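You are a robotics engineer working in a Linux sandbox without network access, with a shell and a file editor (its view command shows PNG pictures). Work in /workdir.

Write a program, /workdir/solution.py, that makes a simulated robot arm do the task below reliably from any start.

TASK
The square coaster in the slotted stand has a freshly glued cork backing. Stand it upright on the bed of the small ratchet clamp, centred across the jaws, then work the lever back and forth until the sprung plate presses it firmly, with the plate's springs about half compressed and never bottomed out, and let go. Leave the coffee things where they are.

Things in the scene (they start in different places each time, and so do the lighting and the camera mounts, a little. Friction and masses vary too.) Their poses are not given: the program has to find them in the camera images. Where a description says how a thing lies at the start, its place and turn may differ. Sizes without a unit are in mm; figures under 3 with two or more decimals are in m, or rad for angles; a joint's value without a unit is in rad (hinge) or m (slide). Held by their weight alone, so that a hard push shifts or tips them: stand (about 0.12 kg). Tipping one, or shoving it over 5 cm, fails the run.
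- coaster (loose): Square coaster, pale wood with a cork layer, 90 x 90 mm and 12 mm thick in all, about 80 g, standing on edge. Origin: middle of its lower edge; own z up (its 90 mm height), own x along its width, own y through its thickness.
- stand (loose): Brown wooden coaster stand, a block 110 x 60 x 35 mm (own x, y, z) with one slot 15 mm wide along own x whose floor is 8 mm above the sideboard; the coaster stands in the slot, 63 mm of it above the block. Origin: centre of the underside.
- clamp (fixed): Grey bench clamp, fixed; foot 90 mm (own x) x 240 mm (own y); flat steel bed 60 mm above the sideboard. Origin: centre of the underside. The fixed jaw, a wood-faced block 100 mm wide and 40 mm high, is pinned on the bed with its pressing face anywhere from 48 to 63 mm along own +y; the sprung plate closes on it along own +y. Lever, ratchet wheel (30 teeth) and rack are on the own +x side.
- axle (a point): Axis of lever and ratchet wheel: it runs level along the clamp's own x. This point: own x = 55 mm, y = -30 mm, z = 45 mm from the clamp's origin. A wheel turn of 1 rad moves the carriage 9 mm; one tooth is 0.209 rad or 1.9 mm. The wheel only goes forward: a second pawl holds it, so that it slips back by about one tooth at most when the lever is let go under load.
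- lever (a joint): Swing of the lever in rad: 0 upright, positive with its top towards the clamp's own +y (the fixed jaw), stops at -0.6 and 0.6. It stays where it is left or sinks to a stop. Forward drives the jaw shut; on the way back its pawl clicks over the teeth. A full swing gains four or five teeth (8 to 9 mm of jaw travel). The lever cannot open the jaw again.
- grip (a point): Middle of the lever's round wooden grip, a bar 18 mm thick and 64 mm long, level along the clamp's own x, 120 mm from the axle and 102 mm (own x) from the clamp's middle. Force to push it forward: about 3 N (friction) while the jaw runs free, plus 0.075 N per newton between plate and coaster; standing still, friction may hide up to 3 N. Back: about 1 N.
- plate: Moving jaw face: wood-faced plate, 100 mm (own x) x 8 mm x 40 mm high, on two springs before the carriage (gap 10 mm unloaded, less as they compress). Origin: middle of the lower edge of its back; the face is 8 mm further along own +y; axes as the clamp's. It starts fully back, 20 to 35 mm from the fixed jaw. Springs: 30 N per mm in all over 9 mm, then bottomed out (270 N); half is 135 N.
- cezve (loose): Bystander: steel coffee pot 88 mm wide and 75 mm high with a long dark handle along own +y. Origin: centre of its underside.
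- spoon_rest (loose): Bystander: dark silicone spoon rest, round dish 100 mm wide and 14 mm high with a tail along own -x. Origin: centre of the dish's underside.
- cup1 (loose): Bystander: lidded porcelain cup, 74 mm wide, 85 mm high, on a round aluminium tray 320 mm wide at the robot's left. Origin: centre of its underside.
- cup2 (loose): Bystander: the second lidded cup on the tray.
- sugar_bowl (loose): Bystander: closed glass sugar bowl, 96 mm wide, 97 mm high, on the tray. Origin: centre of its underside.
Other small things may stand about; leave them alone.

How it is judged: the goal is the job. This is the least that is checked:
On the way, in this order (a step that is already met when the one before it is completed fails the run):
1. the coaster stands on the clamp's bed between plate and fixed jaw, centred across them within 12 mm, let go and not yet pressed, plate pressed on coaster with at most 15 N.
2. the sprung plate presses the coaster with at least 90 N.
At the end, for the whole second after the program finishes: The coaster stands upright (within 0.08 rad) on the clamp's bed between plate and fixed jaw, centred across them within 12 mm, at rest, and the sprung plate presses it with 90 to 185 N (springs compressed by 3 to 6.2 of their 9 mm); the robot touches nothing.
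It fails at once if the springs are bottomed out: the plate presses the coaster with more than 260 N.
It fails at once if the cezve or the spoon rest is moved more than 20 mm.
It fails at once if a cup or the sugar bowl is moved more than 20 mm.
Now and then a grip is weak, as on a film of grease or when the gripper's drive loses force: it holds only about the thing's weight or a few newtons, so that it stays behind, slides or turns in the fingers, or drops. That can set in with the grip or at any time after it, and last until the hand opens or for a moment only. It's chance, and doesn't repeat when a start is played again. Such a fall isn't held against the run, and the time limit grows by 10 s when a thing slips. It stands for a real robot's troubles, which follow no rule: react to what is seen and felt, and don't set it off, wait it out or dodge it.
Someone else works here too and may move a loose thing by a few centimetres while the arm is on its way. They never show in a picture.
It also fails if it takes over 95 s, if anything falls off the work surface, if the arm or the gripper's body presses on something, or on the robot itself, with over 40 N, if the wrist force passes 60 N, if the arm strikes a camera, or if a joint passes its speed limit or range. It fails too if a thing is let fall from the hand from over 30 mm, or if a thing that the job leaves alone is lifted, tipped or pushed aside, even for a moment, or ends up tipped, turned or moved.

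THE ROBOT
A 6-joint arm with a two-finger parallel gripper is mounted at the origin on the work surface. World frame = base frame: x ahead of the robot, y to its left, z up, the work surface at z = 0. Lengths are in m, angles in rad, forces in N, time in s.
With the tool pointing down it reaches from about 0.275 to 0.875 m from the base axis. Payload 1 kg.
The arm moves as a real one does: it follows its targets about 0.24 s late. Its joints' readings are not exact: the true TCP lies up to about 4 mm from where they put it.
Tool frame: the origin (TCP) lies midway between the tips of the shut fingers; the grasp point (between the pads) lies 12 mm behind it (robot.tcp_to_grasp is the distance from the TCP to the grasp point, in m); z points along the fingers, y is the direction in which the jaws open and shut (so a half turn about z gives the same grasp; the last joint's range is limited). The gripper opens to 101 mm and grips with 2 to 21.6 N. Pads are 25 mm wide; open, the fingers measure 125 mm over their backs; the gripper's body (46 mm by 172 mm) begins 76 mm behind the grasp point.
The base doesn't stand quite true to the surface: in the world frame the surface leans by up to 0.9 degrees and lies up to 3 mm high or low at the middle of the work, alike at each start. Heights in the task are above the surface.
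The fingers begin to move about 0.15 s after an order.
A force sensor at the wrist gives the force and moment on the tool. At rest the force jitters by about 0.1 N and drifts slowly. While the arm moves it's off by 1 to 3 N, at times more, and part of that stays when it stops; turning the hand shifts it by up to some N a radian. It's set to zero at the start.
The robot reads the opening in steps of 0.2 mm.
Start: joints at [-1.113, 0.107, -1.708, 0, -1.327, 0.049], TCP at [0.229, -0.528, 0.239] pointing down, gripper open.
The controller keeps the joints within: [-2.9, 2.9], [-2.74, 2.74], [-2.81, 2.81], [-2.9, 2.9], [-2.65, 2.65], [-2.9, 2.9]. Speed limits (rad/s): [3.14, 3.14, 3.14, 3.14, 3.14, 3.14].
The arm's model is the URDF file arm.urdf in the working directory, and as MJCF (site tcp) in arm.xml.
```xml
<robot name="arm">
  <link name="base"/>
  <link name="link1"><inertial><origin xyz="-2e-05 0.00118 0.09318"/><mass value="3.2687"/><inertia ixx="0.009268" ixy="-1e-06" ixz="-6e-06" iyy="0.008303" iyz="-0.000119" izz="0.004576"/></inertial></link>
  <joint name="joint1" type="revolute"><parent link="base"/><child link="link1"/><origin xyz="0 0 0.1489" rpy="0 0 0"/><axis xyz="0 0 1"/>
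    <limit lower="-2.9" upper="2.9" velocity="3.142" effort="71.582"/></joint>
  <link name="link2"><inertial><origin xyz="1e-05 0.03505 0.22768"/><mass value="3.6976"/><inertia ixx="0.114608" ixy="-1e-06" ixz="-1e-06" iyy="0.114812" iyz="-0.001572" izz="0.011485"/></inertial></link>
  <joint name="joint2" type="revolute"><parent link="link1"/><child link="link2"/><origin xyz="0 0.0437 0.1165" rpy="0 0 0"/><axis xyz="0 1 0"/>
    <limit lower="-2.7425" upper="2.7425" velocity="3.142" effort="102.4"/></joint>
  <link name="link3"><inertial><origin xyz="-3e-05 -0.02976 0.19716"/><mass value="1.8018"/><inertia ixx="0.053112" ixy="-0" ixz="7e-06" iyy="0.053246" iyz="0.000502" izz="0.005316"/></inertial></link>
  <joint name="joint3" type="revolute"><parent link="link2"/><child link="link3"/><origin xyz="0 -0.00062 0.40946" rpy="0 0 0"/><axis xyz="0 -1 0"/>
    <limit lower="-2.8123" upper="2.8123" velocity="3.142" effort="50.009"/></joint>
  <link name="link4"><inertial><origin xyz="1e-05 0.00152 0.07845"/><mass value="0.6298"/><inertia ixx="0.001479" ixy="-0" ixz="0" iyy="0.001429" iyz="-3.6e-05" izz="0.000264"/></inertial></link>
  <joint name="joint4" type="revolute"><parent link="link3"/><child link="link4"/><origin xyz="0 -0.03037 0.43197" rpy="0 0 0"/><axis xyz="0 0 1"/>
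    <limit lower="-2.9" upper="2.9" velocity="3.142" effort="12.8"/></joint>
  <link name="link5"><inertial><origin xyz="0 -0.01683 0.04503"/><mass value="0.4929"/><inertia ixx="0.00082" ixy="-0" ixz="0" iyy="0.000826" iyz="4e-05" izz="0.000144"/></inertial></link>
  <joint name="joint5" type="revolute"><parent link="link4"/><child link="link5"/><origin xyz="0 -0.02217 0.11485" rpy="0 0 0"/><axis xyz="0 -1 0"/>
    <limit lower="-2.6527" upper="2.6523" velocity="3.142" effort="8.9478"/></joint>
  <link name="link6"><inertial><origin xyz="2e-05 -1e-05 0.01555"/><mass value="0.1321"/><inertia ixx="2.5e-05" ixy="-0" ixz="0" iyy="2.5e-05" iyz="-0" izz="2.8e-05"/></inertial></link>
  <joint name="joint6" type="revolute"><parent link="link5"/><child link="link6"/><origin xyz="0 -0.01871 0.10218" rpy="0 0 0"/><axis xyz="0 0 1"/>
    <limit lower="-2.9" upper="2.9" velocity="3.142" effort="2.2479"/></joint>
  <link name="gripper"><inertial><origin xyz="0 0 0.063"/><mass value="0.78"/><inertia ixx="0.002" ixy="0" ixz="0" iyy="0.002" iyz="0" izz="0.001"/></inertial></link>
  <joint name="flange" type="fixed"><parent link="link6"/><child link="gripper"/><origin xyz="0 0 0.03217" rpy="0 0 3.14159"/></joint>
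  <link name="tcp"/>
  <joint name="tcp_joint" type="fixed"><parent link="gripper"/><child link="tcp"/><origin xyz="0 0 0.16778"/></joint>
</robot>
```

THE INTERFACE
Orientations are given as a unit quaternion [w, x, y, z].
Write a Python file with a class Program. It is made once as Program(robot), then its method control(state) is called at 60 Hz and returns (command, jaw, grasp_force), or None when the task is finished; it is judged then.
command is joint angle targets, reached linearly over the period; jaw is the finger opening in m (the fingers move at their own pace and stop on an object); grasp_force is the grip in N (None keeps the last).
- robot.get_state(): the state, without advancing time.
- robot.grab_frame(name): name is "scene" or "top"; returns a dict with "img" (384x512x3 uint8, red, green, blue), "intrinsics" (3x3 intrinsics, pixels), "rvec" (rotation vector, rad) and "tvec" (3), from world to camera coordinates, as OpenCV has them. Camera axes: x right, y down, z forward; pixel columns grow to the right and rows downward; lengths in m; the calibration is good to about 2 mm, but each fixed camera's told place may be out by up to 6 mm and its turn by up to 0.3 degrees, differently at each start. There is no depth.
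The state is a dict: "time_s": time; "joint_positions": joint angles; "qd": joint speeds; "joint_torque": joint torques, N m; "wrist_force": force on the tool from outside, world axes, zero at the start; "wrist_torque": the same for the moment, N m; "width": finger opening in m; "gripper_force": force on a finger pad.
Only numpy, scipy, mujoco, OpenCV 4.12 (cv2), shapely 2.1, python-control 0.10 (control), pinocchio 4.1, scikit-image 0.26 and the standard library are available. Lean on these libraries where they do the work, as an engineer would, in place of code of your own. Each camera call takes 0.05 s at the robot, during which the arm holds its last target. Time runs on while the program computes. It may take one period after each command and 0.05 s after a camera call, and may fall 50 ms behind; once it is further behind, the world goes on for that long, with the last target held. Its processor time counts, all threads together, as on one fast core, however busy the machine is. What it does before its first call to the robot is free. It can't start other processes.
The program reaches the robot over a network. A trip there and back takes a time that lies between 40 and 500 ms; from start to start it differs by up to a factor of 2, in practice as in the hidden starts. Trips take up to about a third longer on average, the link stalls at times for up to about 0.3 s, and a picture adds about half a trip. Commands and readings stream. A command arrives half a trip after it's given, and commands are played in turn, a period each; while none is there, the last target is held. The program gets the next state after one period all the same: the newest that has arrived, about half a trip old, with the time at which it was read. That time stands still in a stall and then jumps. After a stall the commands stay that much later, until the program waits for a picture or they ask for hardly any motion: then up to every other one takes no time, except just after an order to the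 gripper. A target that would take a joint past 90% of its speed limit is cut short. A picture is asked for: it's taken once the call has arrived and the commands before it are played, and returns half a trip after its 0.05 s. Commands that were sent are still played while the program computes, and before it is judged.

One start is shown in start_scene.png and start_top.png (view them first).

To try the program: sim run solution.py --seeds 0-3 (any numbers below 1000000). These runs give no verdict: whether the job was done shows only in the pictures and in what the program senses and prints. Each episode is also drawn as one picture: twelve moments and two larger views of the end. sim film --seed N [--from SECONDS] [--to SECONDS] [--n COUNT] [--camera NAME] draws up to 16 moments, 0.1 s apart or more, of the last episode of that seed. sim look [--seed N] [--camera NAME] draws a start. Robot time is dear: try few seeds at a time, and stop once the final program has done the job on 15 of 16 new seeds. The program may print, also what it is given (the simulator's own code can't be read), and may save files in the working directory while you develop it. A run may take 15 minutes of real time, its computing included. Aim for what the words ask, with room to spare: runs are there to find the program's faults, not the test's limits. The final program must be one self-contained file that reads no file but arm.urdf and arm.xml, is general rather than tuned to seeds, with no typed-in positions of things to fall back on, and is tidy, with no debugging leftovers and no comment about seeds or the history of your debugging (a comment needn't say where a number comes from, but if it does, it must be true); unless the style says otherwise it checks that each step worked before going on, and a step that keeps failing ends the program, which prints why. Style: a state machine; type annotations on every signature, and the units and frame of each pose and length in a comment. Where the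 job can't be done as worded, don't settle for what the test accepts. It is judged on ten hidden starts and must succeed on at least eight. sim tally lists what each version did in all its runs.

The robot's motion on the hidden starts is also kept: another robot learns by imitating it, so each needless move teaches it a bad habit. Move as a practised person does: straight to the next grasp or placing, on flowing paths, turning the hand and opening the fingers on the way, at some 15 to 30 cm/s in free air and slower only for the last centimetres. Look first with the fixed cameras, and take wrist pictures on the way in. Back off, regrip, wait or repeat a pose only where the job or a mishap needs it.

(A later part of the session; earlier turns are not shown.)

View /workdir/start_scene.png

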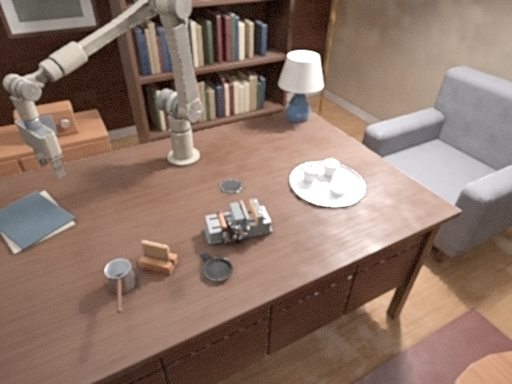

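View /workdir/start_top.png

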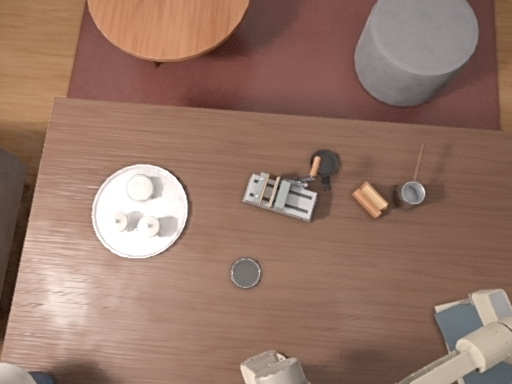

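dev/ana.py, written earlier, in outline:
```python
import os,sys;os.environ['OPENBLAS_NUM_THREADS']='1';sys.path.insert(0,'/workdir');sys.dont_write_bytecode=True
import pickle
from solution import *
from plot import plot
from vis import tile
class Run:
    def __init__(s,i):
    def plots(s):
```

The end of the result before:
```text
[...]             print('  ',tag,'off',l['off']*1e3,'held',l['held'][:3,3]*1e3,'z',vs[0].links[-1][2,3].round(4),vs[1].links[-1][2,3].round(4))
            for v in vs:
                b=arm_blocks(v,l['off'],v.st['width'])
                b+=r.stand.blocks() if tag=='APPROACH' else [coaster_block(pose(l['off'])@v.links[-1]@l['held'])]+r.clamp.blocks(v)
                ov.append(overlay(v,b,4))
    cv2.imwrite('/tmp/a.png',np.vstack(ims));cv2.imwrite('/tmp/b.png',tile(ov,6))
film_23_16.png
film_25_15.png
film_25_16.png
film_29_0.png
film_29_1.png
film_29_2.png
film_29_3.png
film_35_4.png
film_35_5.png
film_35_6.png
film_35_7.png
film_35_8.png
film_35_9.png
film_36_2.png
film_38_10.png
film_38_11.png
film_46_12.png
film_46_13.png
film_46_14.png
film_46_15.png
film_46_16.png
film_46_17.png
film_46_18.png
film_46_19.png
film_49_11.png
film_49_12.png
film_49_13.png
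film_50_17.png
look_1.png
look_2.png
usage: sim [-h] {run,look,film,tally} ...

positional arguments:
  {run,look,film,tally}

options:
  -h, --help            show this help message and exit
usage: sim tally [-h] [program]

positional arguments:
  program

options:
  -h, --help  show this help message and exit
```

```bash
cd /workdir/dev && cat > y1.py <<'E'
from ana import *
import glob
for i in range(100,129):
    try: r=Run(i)
    except Exception as e: print(i,'x');continue
    L=r.log;out=''
    A=[]
    for k,l in enumerate(L):
        if l['tag'] in('PUSH','PULL','EASE_OFF'):
            p=Program.__new__(Program);p.clamp=r.clamp;p.offset=l['off'];p.reading=l['st'];p.arm=ARM;p.forces=[l['fz']];p.force_zero=l['fz'];p.lever_hand=np.diag([1,np.sign((r.clamp.frame[:3,1]@l["T"][:3,1])),1,1])
            A.append((*p.feel_lever(),l['swing']))
    if A:
        A=np.array(A);k=np.flatnonzero(A[:,2]<-.5);B=A[k[-1]:] if len(k) else A;j=B[:,0].argmax()
        out=f'swing-lever {B[:,2].max()-B[j,0]:.3f} push {B[:j+1,1][-15:].max():.1f} ratio {(B[:,2].max()-B[j,0])/B[:j+1,1][-15:].max():.4f} past {B[j,0]-L[-1]["r"][4]:.3f}'
    v0=r.looks[0][1]
    ins=[x for x in r.looks if x[0]=='INSERT']
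    if ins:
        top,scene=ins[0][1];scene.skew=r.stand.skew
        st=r.stand;arms={v:hiding(arm_blocks(v,ins[0][2]['off'],.012)) for v in (top,scene)}
        s0=np.r_[st.frame[:2,3],np.arctan2(st.frame[1,0],st.frame[0,0])]
        v=fit([top,scene],lambda x,view: replace(st,frame=on_surface(x)).blocks()[:-1]+arms[view],s0,[MM,MM,.025],[.02,.02,.3],12)
        out+=f'  stand moved own {(st.frame[:2,:2].T@(v-s0)[:2]*1e3)} yaw {np.degrees(v[2]-s0[2]):.1f} off {r.looks[1][2]["off"]*1e3} {ins[0][2]["off"]*1e3} at {s0[:2]*1e3} yaw0 {np.degrees(s0[2]):.0f}'
    print(i,out)
E
python y1.py
```

```text
100   stand moved own [0.5 5.2] yaw -0.4 off [-4.2 -7.4  3. ] [-4.7 -8.7 -1. ] at [ 481.5 -184.9] yaw0 31
101   stand moved own [-0.6  5.3] yaw -0.2 off [0.1 3.6 3.2] [-1.9 -1.4  1.6] at [ 509.5 -341.2] yaw0 27
102 swing-lever 0.202 push 16.3 ratio 0.0124 past 0.101  stand moved own [0.6 1.4] yaw -0.8 off [-10.1  -6.1   0. ] [-3.8 -8.4 -0.2] at [ 481.5 -184.9] yaw0 31
103 swing-lever 0.190 push 16.8 ratio 0.0113 past 0.138  stand moved own [-0.6  4.6] yaw -0.1 off [-2.   3.8  1.8] [-19.7  11.8  -8.9] at [ 509.5 -341.2] yaw0 27
104 swing-lever 0.215 push 17.4 ratio 0.0123 past 0.121  stand moved own [0.8 6.1] yaw -0.4 off [ 0.  -3.4 -0. ] [ 5.1 -5.1  1.8] at [ 489.8 -283. ] yaw0 -5
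105 swing-lever 0.173 push 14.7 ratio 0.0118 past 0.124  stand moved own [0.1 2.5] yaw -0.3 off [-3.9 -5.2 -0. ] [ 1.1 -5.5  2.4] at [ 595.4 -360.7] yaw0 17
106 swing-lever 0.184 push 15.6 ratio 0.0118 past 0.108  stand moved own [-2.1  5.8] yaw -0.5 off [-7.  -1.1  0. ] [ 3.1 -2.9  5.8] at [ 454.3 -219.5] yaw0 -11
107 
108   stand moved own [-3.6  5. ] yaw -0.8 off [-7.8 -4.1 -0. ] [-3.5 -3.7 -0.3] at [ 398.8 -271.1] yaw0 -8
109   stand moved own [-1.2  4.4] yaw 0.1 off [-9.  -4.5  0.1] [-2.9 -3.2  1.3] at [ 558.9 -340.9] yaw0 11
110   stand moved own [-0.3  4.4] yaw -0.6 off [-16.6   1.2   0. ] [-7.9 -4.8  1.7] at [ 474.5 -327.8] yaw0 28
111 
112   stand moved own [-2.4  2.2] yaw -1.2 off [-5.6 -3.9 -0. ] [-0.1 -4.5  0.4] at [ 487.9 -224. ] yaw0 -21
113   stand moved own [0.1 4.1] yaw -0.7 off [ 0.8 -1.  -0.1] [ 6.3 -1.9  2.4] at [ 582.2 -336.9] yaw0 4
114   stand moved own [0.9 6.1] yaw -0.4 off [ 1.9 -3.6 -0. ] [ 4.8 -5.4  1.6] at [ 489.8 -283. ] yaw0 -5
115 
116   stand moved own [0.4 2.2] yaw -0.4 off [-10.   -0.9  -0. ] [-3.9 -3.6  0.7] at [ 533.3 -254.8] yaw0 9
117 
118 
119 
120 
121 
122 
123 
124 
125 swing-lever 0.214 push 18.4 ratio 0.0116 past 0.300  stand moved own [0.1 0.7] yaw -0.8 off [-3.5  0.8  0. ] [ 5.4 -0.6  2.3] at [ 521.4 -173.6] yaw0 15
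126 swing-lever 0.196 push 16.9 ratio 0.0116 past 0.097  stand moved own [-0.5  3. ] yaw -0.8 off [-4.6  0.7  0. ] [1.4 0.8 1.6] at [ 484.7 -202.9] yaw0 -7
127 swing-lever 0.179 push 14.8 ratio 0.0121 past 0.077  stand moved own [-0.1  0.8] yaw 0.6 off [-12.9  -0.4   0. ] [-6.7 -5.2  4. ] at [ 539.7 -299.1] yaw0 -33
128 swing-lever 0.196 push 16.1 ratio 0.0122 past 0.117  stand moved own [-0.1  5.2] yaw -0.3 off [-14.6   7.3   0. ] [-8.1  2.7  1.8] at [ 433.9 -321.6] yaw0 10
```

```bash
cd /workdir/dev && cat > y2.py <<'E'
from ana import *
ims=[]
for i in (104,106,108,113,125,127,128,126):
    r=Run(i);L=r.log;k0=np.flatnonzero(r.tag=='DESCEND')[0];k1=np.flatnonzero(r.tag=='CARRY')[0]
    R=r.stand.frame[:3,:3];g=L[k1-1]['T'][:3,3];s=slice(k0,k1+55)
    M=(np.array([l['M'][:3,3] for l in L[s]])-g)@R*1e3;T=(np.array([l['T'][:3,3] for l in L[s]])-g)@R*1e3;F=np.array([l['st']['wrist_force'] for l in L[s]])@R;F-=F[30]
    t=r.t[s];c=lambda x:np.clip(x,-8,12)
    ims.append(plot([(t,c(M[:,1])),(t,c(T[:,1])),(t,c(M[:,2]/5)),(t,c(r.w[s]*1e3/5)),(t,c(F[:,1]*3)),(t,c(M[:,0]))],f'{i} My Ty Mz/5 w/5 3Fy Mx',W=900,H=300))
cv2.imwrite('/tmp/a.png',np.vstack([np.hstack(ims[k:k+2]) for k in range(0,8,2)]))
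E
python y2.py; grep -n "col\|COL" plot.py | head
```

View /tmp/a.png

```text
2:COL=[(0,0,220),(0,150,0),(220,0,0),(0,0,0),(200,0,200),(200,150,0),(0,140,255),(120,120,120)]
12:    for k,(x,y) in enumerate(series): cv2.polylines(im,[np.c_[fx(np.array(x)),fy(np.array(y))].astype(np.int32)],False,COL[k%8],1,cv2.LINE_AA)
Traceback (most recent call last):
  File "/workdir/dev/y2.py", line 4, in <module>
    r=Run(i);L=r.log;k0=np.flatnonzero(r.tag=='DESCEND')[0];k1=np.flatnonzero(r.tag=='CARRY')[0]
                        ~~~~~~~~~~~~~~~~~~~~~~~~~~~~~~~~^^^
IndexError: index 0 is out of bounds for axis 0 with size 0
```

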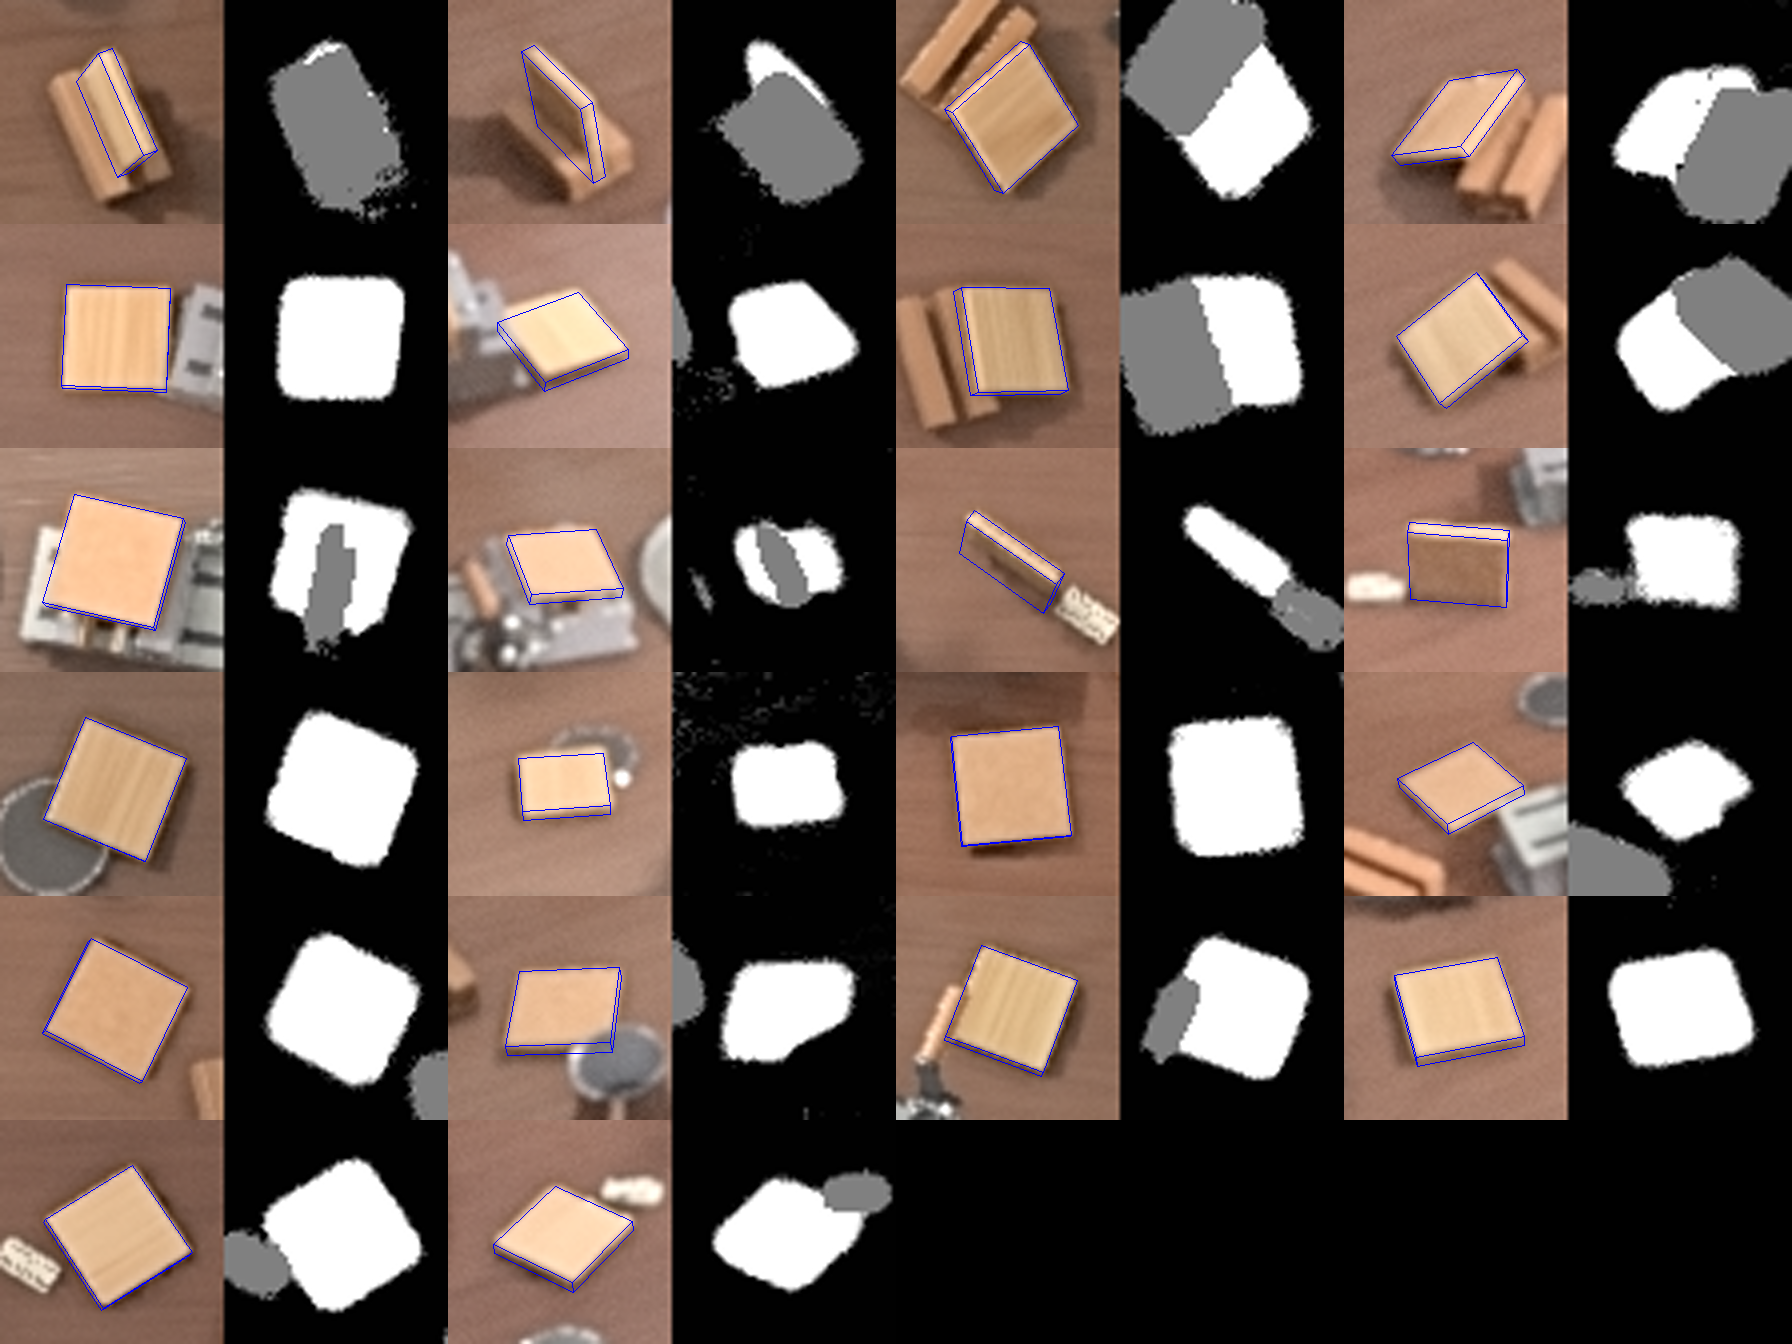

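```bash
cd /workdir/dev && sed -i "s/k0=np.flatnonzero(r.tag=='DESCEND')\[0\];k1=np.flatnonzero(r.tag=='CARRY')\[0\]/k1=np.flatnonzero(r.tag=='CARRY')[0];k0=k1-75/" y2.py && python y2.py
```

View /tmp/a.png

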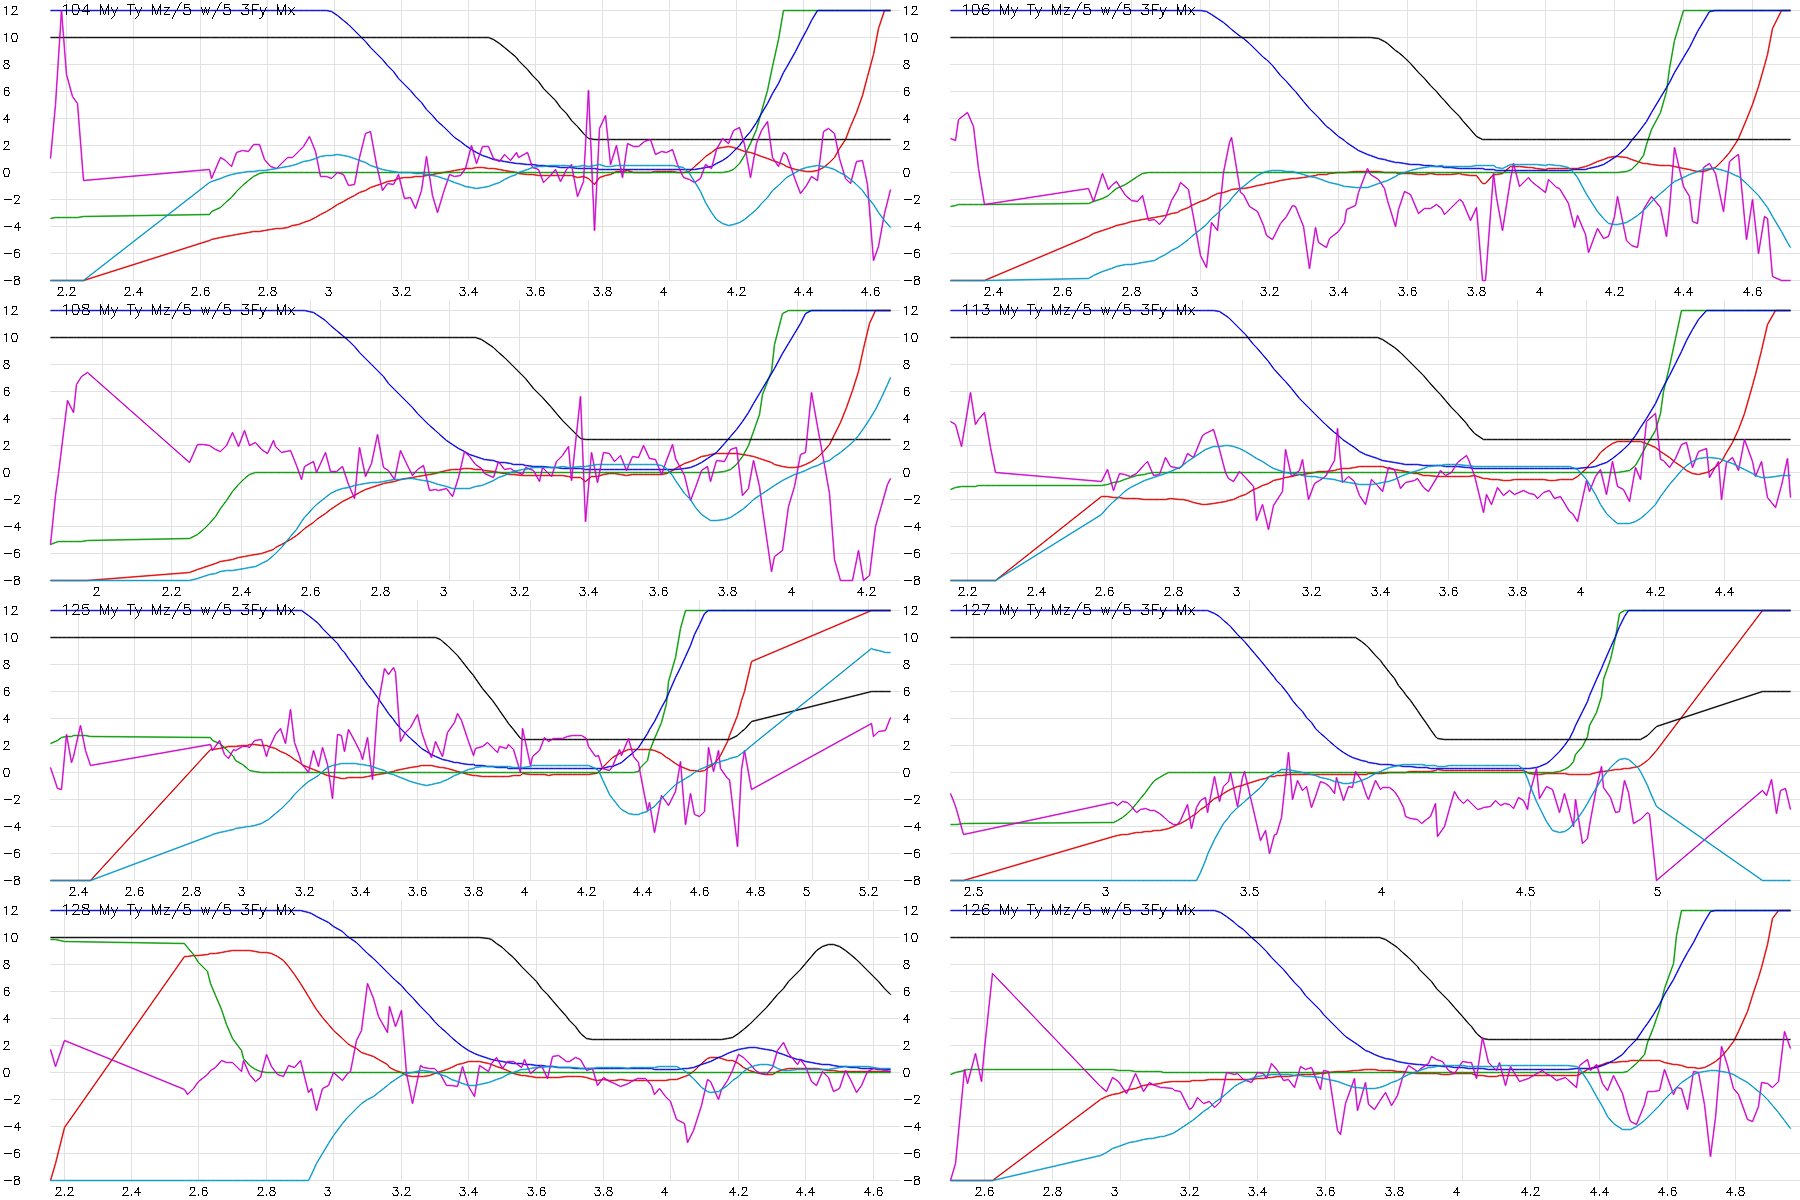

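```bash
cd /workdir/dev && cat > y3.py <<'E'
from ana import *
ov=[]
for i in (104,105,106,108,109,110,112,113,114,116,125,126,127,128):
    r=Run(i)
    ins=[x for x in r.looks if x[0]=='INSERT']
    tag,(top,scene),l=ins[0]
    off=measure_hand(scene,top,.012)
    held=l['held']
    if abs(held[1,0])>.5: print(i,'edge');continue
    sl=measure_slip([top,scene],off,.012,held,lambda v:r.clamp.blocks(v)[-2:])
    sg=np.sign(r.clamp.frame[:3,0]@scene.links[-1][:3,0])
    a=r.looks[1];o2=measure_hand(a[1][1],None,.05)
    ray=a[1][1].eye-a[1][1].links[-1][:3,3]
    print(i,'slip x(clamp) %.1f z %.1f turn %.3f'%(sl[0]*1e3*sg,sl[1]*1e3,sl[2]),'off',off*1e3,'appr',o2*1e3,'ray',np.round(ray/ray[2],2),'clamp yaw',np.degrees(np.arctan2(*r.clamp.frame[1::-1,0])).round(), 'skew',r.clamp.skew*1e3,r.stand.skew*1e3)
    for v in (top,scene): ov.append(overlay(v,arm_blocks(v,off,.012)+[coaster_block(pose(off)@v.links[-1]@held)],4))
cv2.imwrite('/tmp/b.png',tile(ov,8))
E
python y3.py
```

View /tmp/b.png

```text
104 slip x(clamp) 0.4 z 3.4 turn -0.130 off [ 5.4 -2.3  3.1] appr [-0.2 -3.3 -0.1] ray [ 1.2 -0.1  1. ] clamp yaw -16.0 skew [-4.4  2.1  0. ] [-4.3  5.3  0. ]
105 slip x(clamp) 1.2 z -0.6 turn -0.031 off [ 1.  -6.2  2.9] appr [-4.7 -6.7 -0. ] ray [ 1.  -0.1  1. ] clamp yaw 4.0 skew [ 5.2 -0.1  0. ] [2.1 5.3 0. ]
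106 slip x(clamp) -0.0 z 0.5 turn -0.113 off [ 3.3 -2.9  5.8] appr [-6.7 -0.3  0. ] ray [ 1.2 -0.2  1. ] clamp yaw -19.0 skew [-15.    5.7   0. ] [-15.1   2.8   0. ]
108 slip x(clamp) -0.1 z -1.0 turn -0.115 off [-3.2 -3.9  0. ] appr [-7.8 -3.5 -0. ] ray [ 1.3 -0.2  1. ] clamp yaw -11.0 skew [-3.1  5.7  0. ] [-6.5  6.7  0. ]
109 slip x(clamp) 1.9 z -2.1 turn -0.018 off [-3.  -4.9  1.6] appr [-8.8 -4.1  0.1] ray [ 1.1 -0.1  1. ] clamp yaw -5.0 skew [ 2.3 -0.8  0. ] [3.8 1.5 0. ]
110 slip x(clamp) 1.2 z -1.3 turn -0.180 off [-7.2 -3.7  2. ] appr [-16.7   0.7   0. ] ray [ 1.2 -0.1  1. ] clamp yaw -17.0 skew [-2.5  3.5  0. ] [-0.5 -2.2  0. ]
112 slip x(clamp) 1.8 z -2.8 turn 0.006 off [-0.1 -6.6  0.8] appr [-5.7 -2.5  0. ] ray [ 1.2 -0.2  1. ] clamp yaw 11.0 skew [14.6 -2.8  0. ] [11.4  0.3  0. ]
113 slip x(clamp) -1.8 z -2.1 turn -0.020 off [ 6.6 -1.7  2.3] appr [ 1.5 -1.5  0. ] ray [ 1.1 -0.1  1. ] clamp yaw 11.0 skew [-10.    1.6   0. ] [-9.9  2.6  0. ]
114 slip x(clamp) 2.1 z -0.2 turn -0.259 off [ 5.2 -2.4  3. ] appr [ 1.9 -3.6  0. ] ray [ 1.2 -0.1  1. ] clamp yaw -16.0 skew [-4.4  2.1  0. ] [-4.3  5.3  0. ]
116 slip x(clamp) -3.9 z -0.7 turn -0.573 off [-3.4 -3.2  0.6] appr [-9.6 -1.3 -0. ] ray [ 1.1 -0.2  1. ] clamp yaw -14.0 skew [4.7 5.2 0. ] [6.7 4.6 0. ]
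125 slip x(clamp) 2.5 z 1.3 turn -0.093 off [ 5.4 -0.6  2.3] appr [-3.5  0.8  0. ] ray [ 1.1 -0.3  1. ] clamp yaw -10.0 skew [-1.3 -5.1  0. ] [-2.3 -2.3  0. ]
126 edge
127 slip x(clamp) 0.4 z 0.6 turn 0.022 off [-6.7 -5.2  4. ] appr [-12.9  -0.4   0. ] ray [ 1.1 -0.1  1. ] clamp yaw -19.0 skew [ 7.5 -6.6  0. ] [ 1.7 -5.5  0. ]
128 slip x(clamp) -3.4 z 0.8 turn -0.161 off [-8.1  2.7  1.8] appr [-14.4   7.3   0. ] ray [ 1.2 -0.1  1. ] clamp yaw -5.0 skew [12.3 -9.   0. ] [ 14.3 -10.5   0. ]
```

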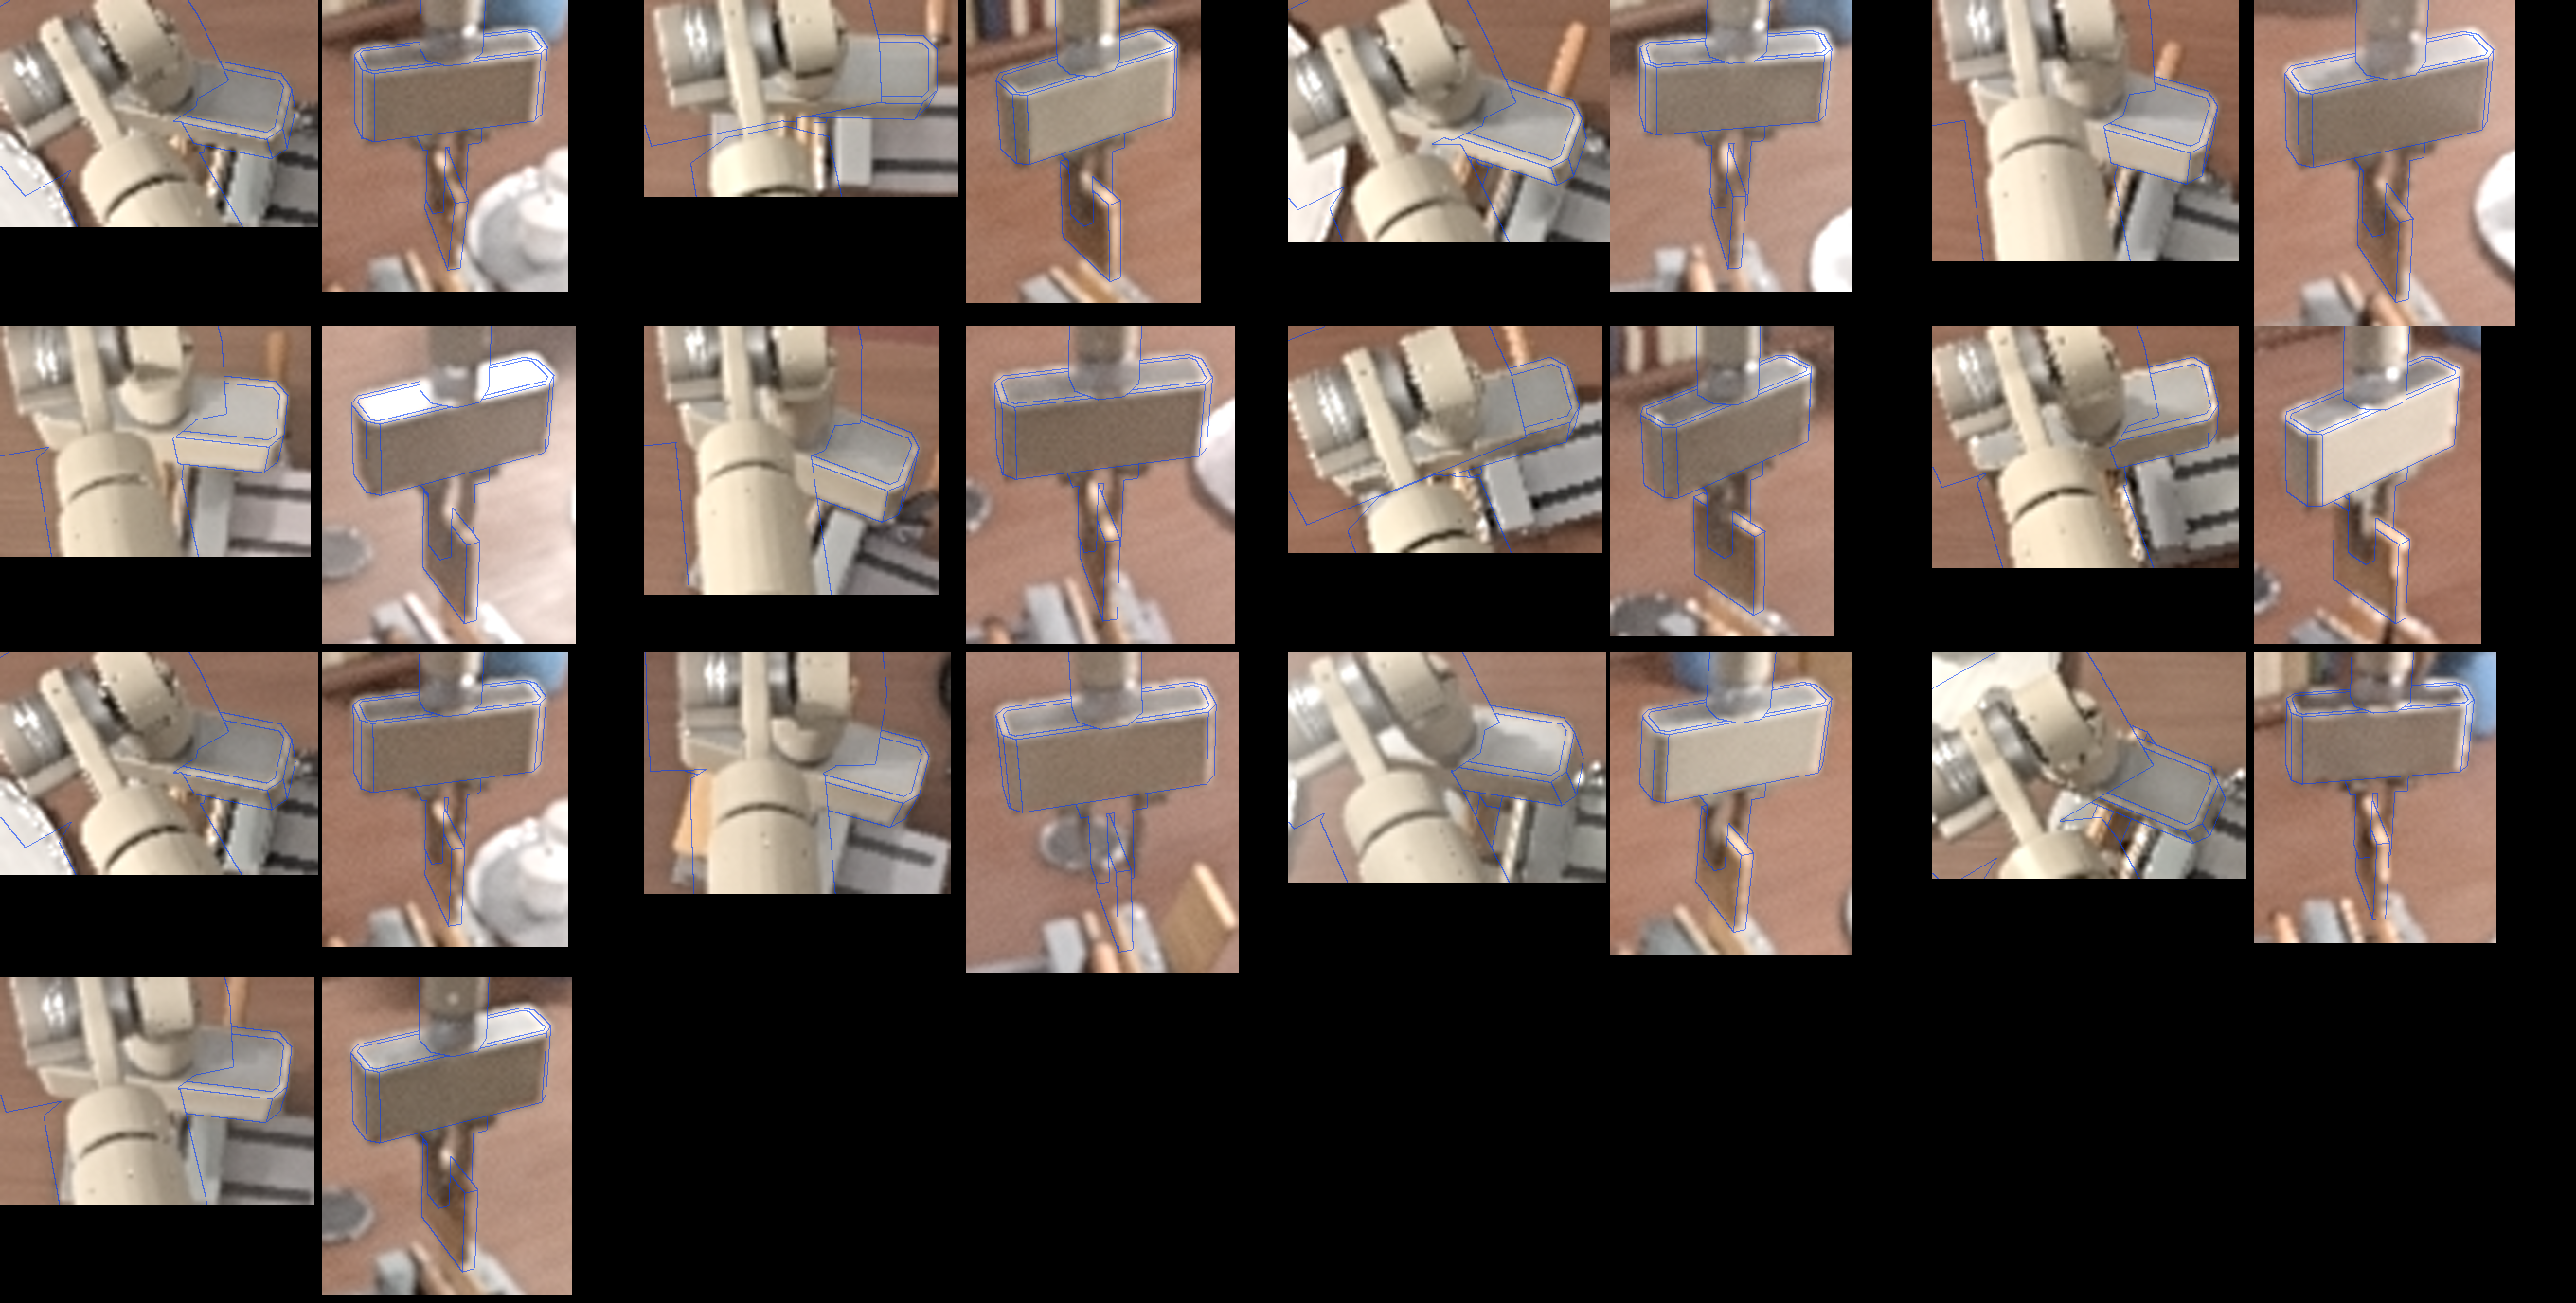

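```bash
cd /workdir/dev && cat > y4.py <<'E'
from ana import *
ov=[]
for i in (104,106,108,109,125,127,128,116):
    r=Run(i)
    a=r.looks[1];top,scene=a[1];o2=measure_hand(scene,None,.05)
    st=scene.st;J=(ARM.tool(st['joint_positions']+.01*st['qd'])-ARM.tool(st['joint_positions']))[:3,3]*1e5
    print(i,'v',J,'lean',r.stand.lean,'along',r.stand.along, 'used',a[2]['off']*1e3,o2*1e3)
    b=arm_blocks(scene,o2,st['width']);b=[x._replace(ignored=False) if k in(4,5) else x for k,x in enumerate(b)]
    ov.append(overlay(scene,b+r.stand.blocks(),6))
cv2.imwrite('/tmp/b.png',tile(ov,4))
E
python y4.py
```

View /tmp/b.png

```text
104 v [ 12.5   5.9 -16.5] lean -0.024852977252978983 along -0.0016818489114285556 used [ 0.  -3.4 -0. ] [-0.2 -3.3 -0.1]
106 v [ 18.1  10.6 -23.1] lean -0.02671397820758959 along 0.0005628236275972824 used [-7.  -1.1  0. ] [-6.7 -0.3  0. ]
108 v [ 17.3  12.2 -31.6] lean -0.02613750122619293 along -0.005407317473596221 used [-7.8 -4.1 -0. ] [-7.8 -3.5 -0. ]
109 v [30.7  3.4 -9.8] lean -0.042608432246704436 along 0.004662372175616777 used [-9.  -4.5  0.1] [-8.8 -4.1  0.1]
125 v [ 25.5  12.6 -18.1] lean 0.005289332604798357 along 0.023081832093368327 used [-3.5  0.8  0. ] [-3.5  0.8  0. ]
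127 v [ 26.2   3.7 -11.9] lean 0.017051610824325724 along -0.007570593061093132 used [-12.9  -0.4   0. ] [-12.9  -0.4   0. ]
128 v [ 21.2   6.6 -24.8] lean -0.052568653137525935 along 0.0067232597047383585 used [-14.6   7.3   0. ] [-14.4   7.3   0. ]
116 v [ 28.8  10.6 -17.4] lean -0.02263422756029059 along 0.004464453853302697 used [-10.   -0.9  -0. ] [-9.6 -1.3 -0. ]
```

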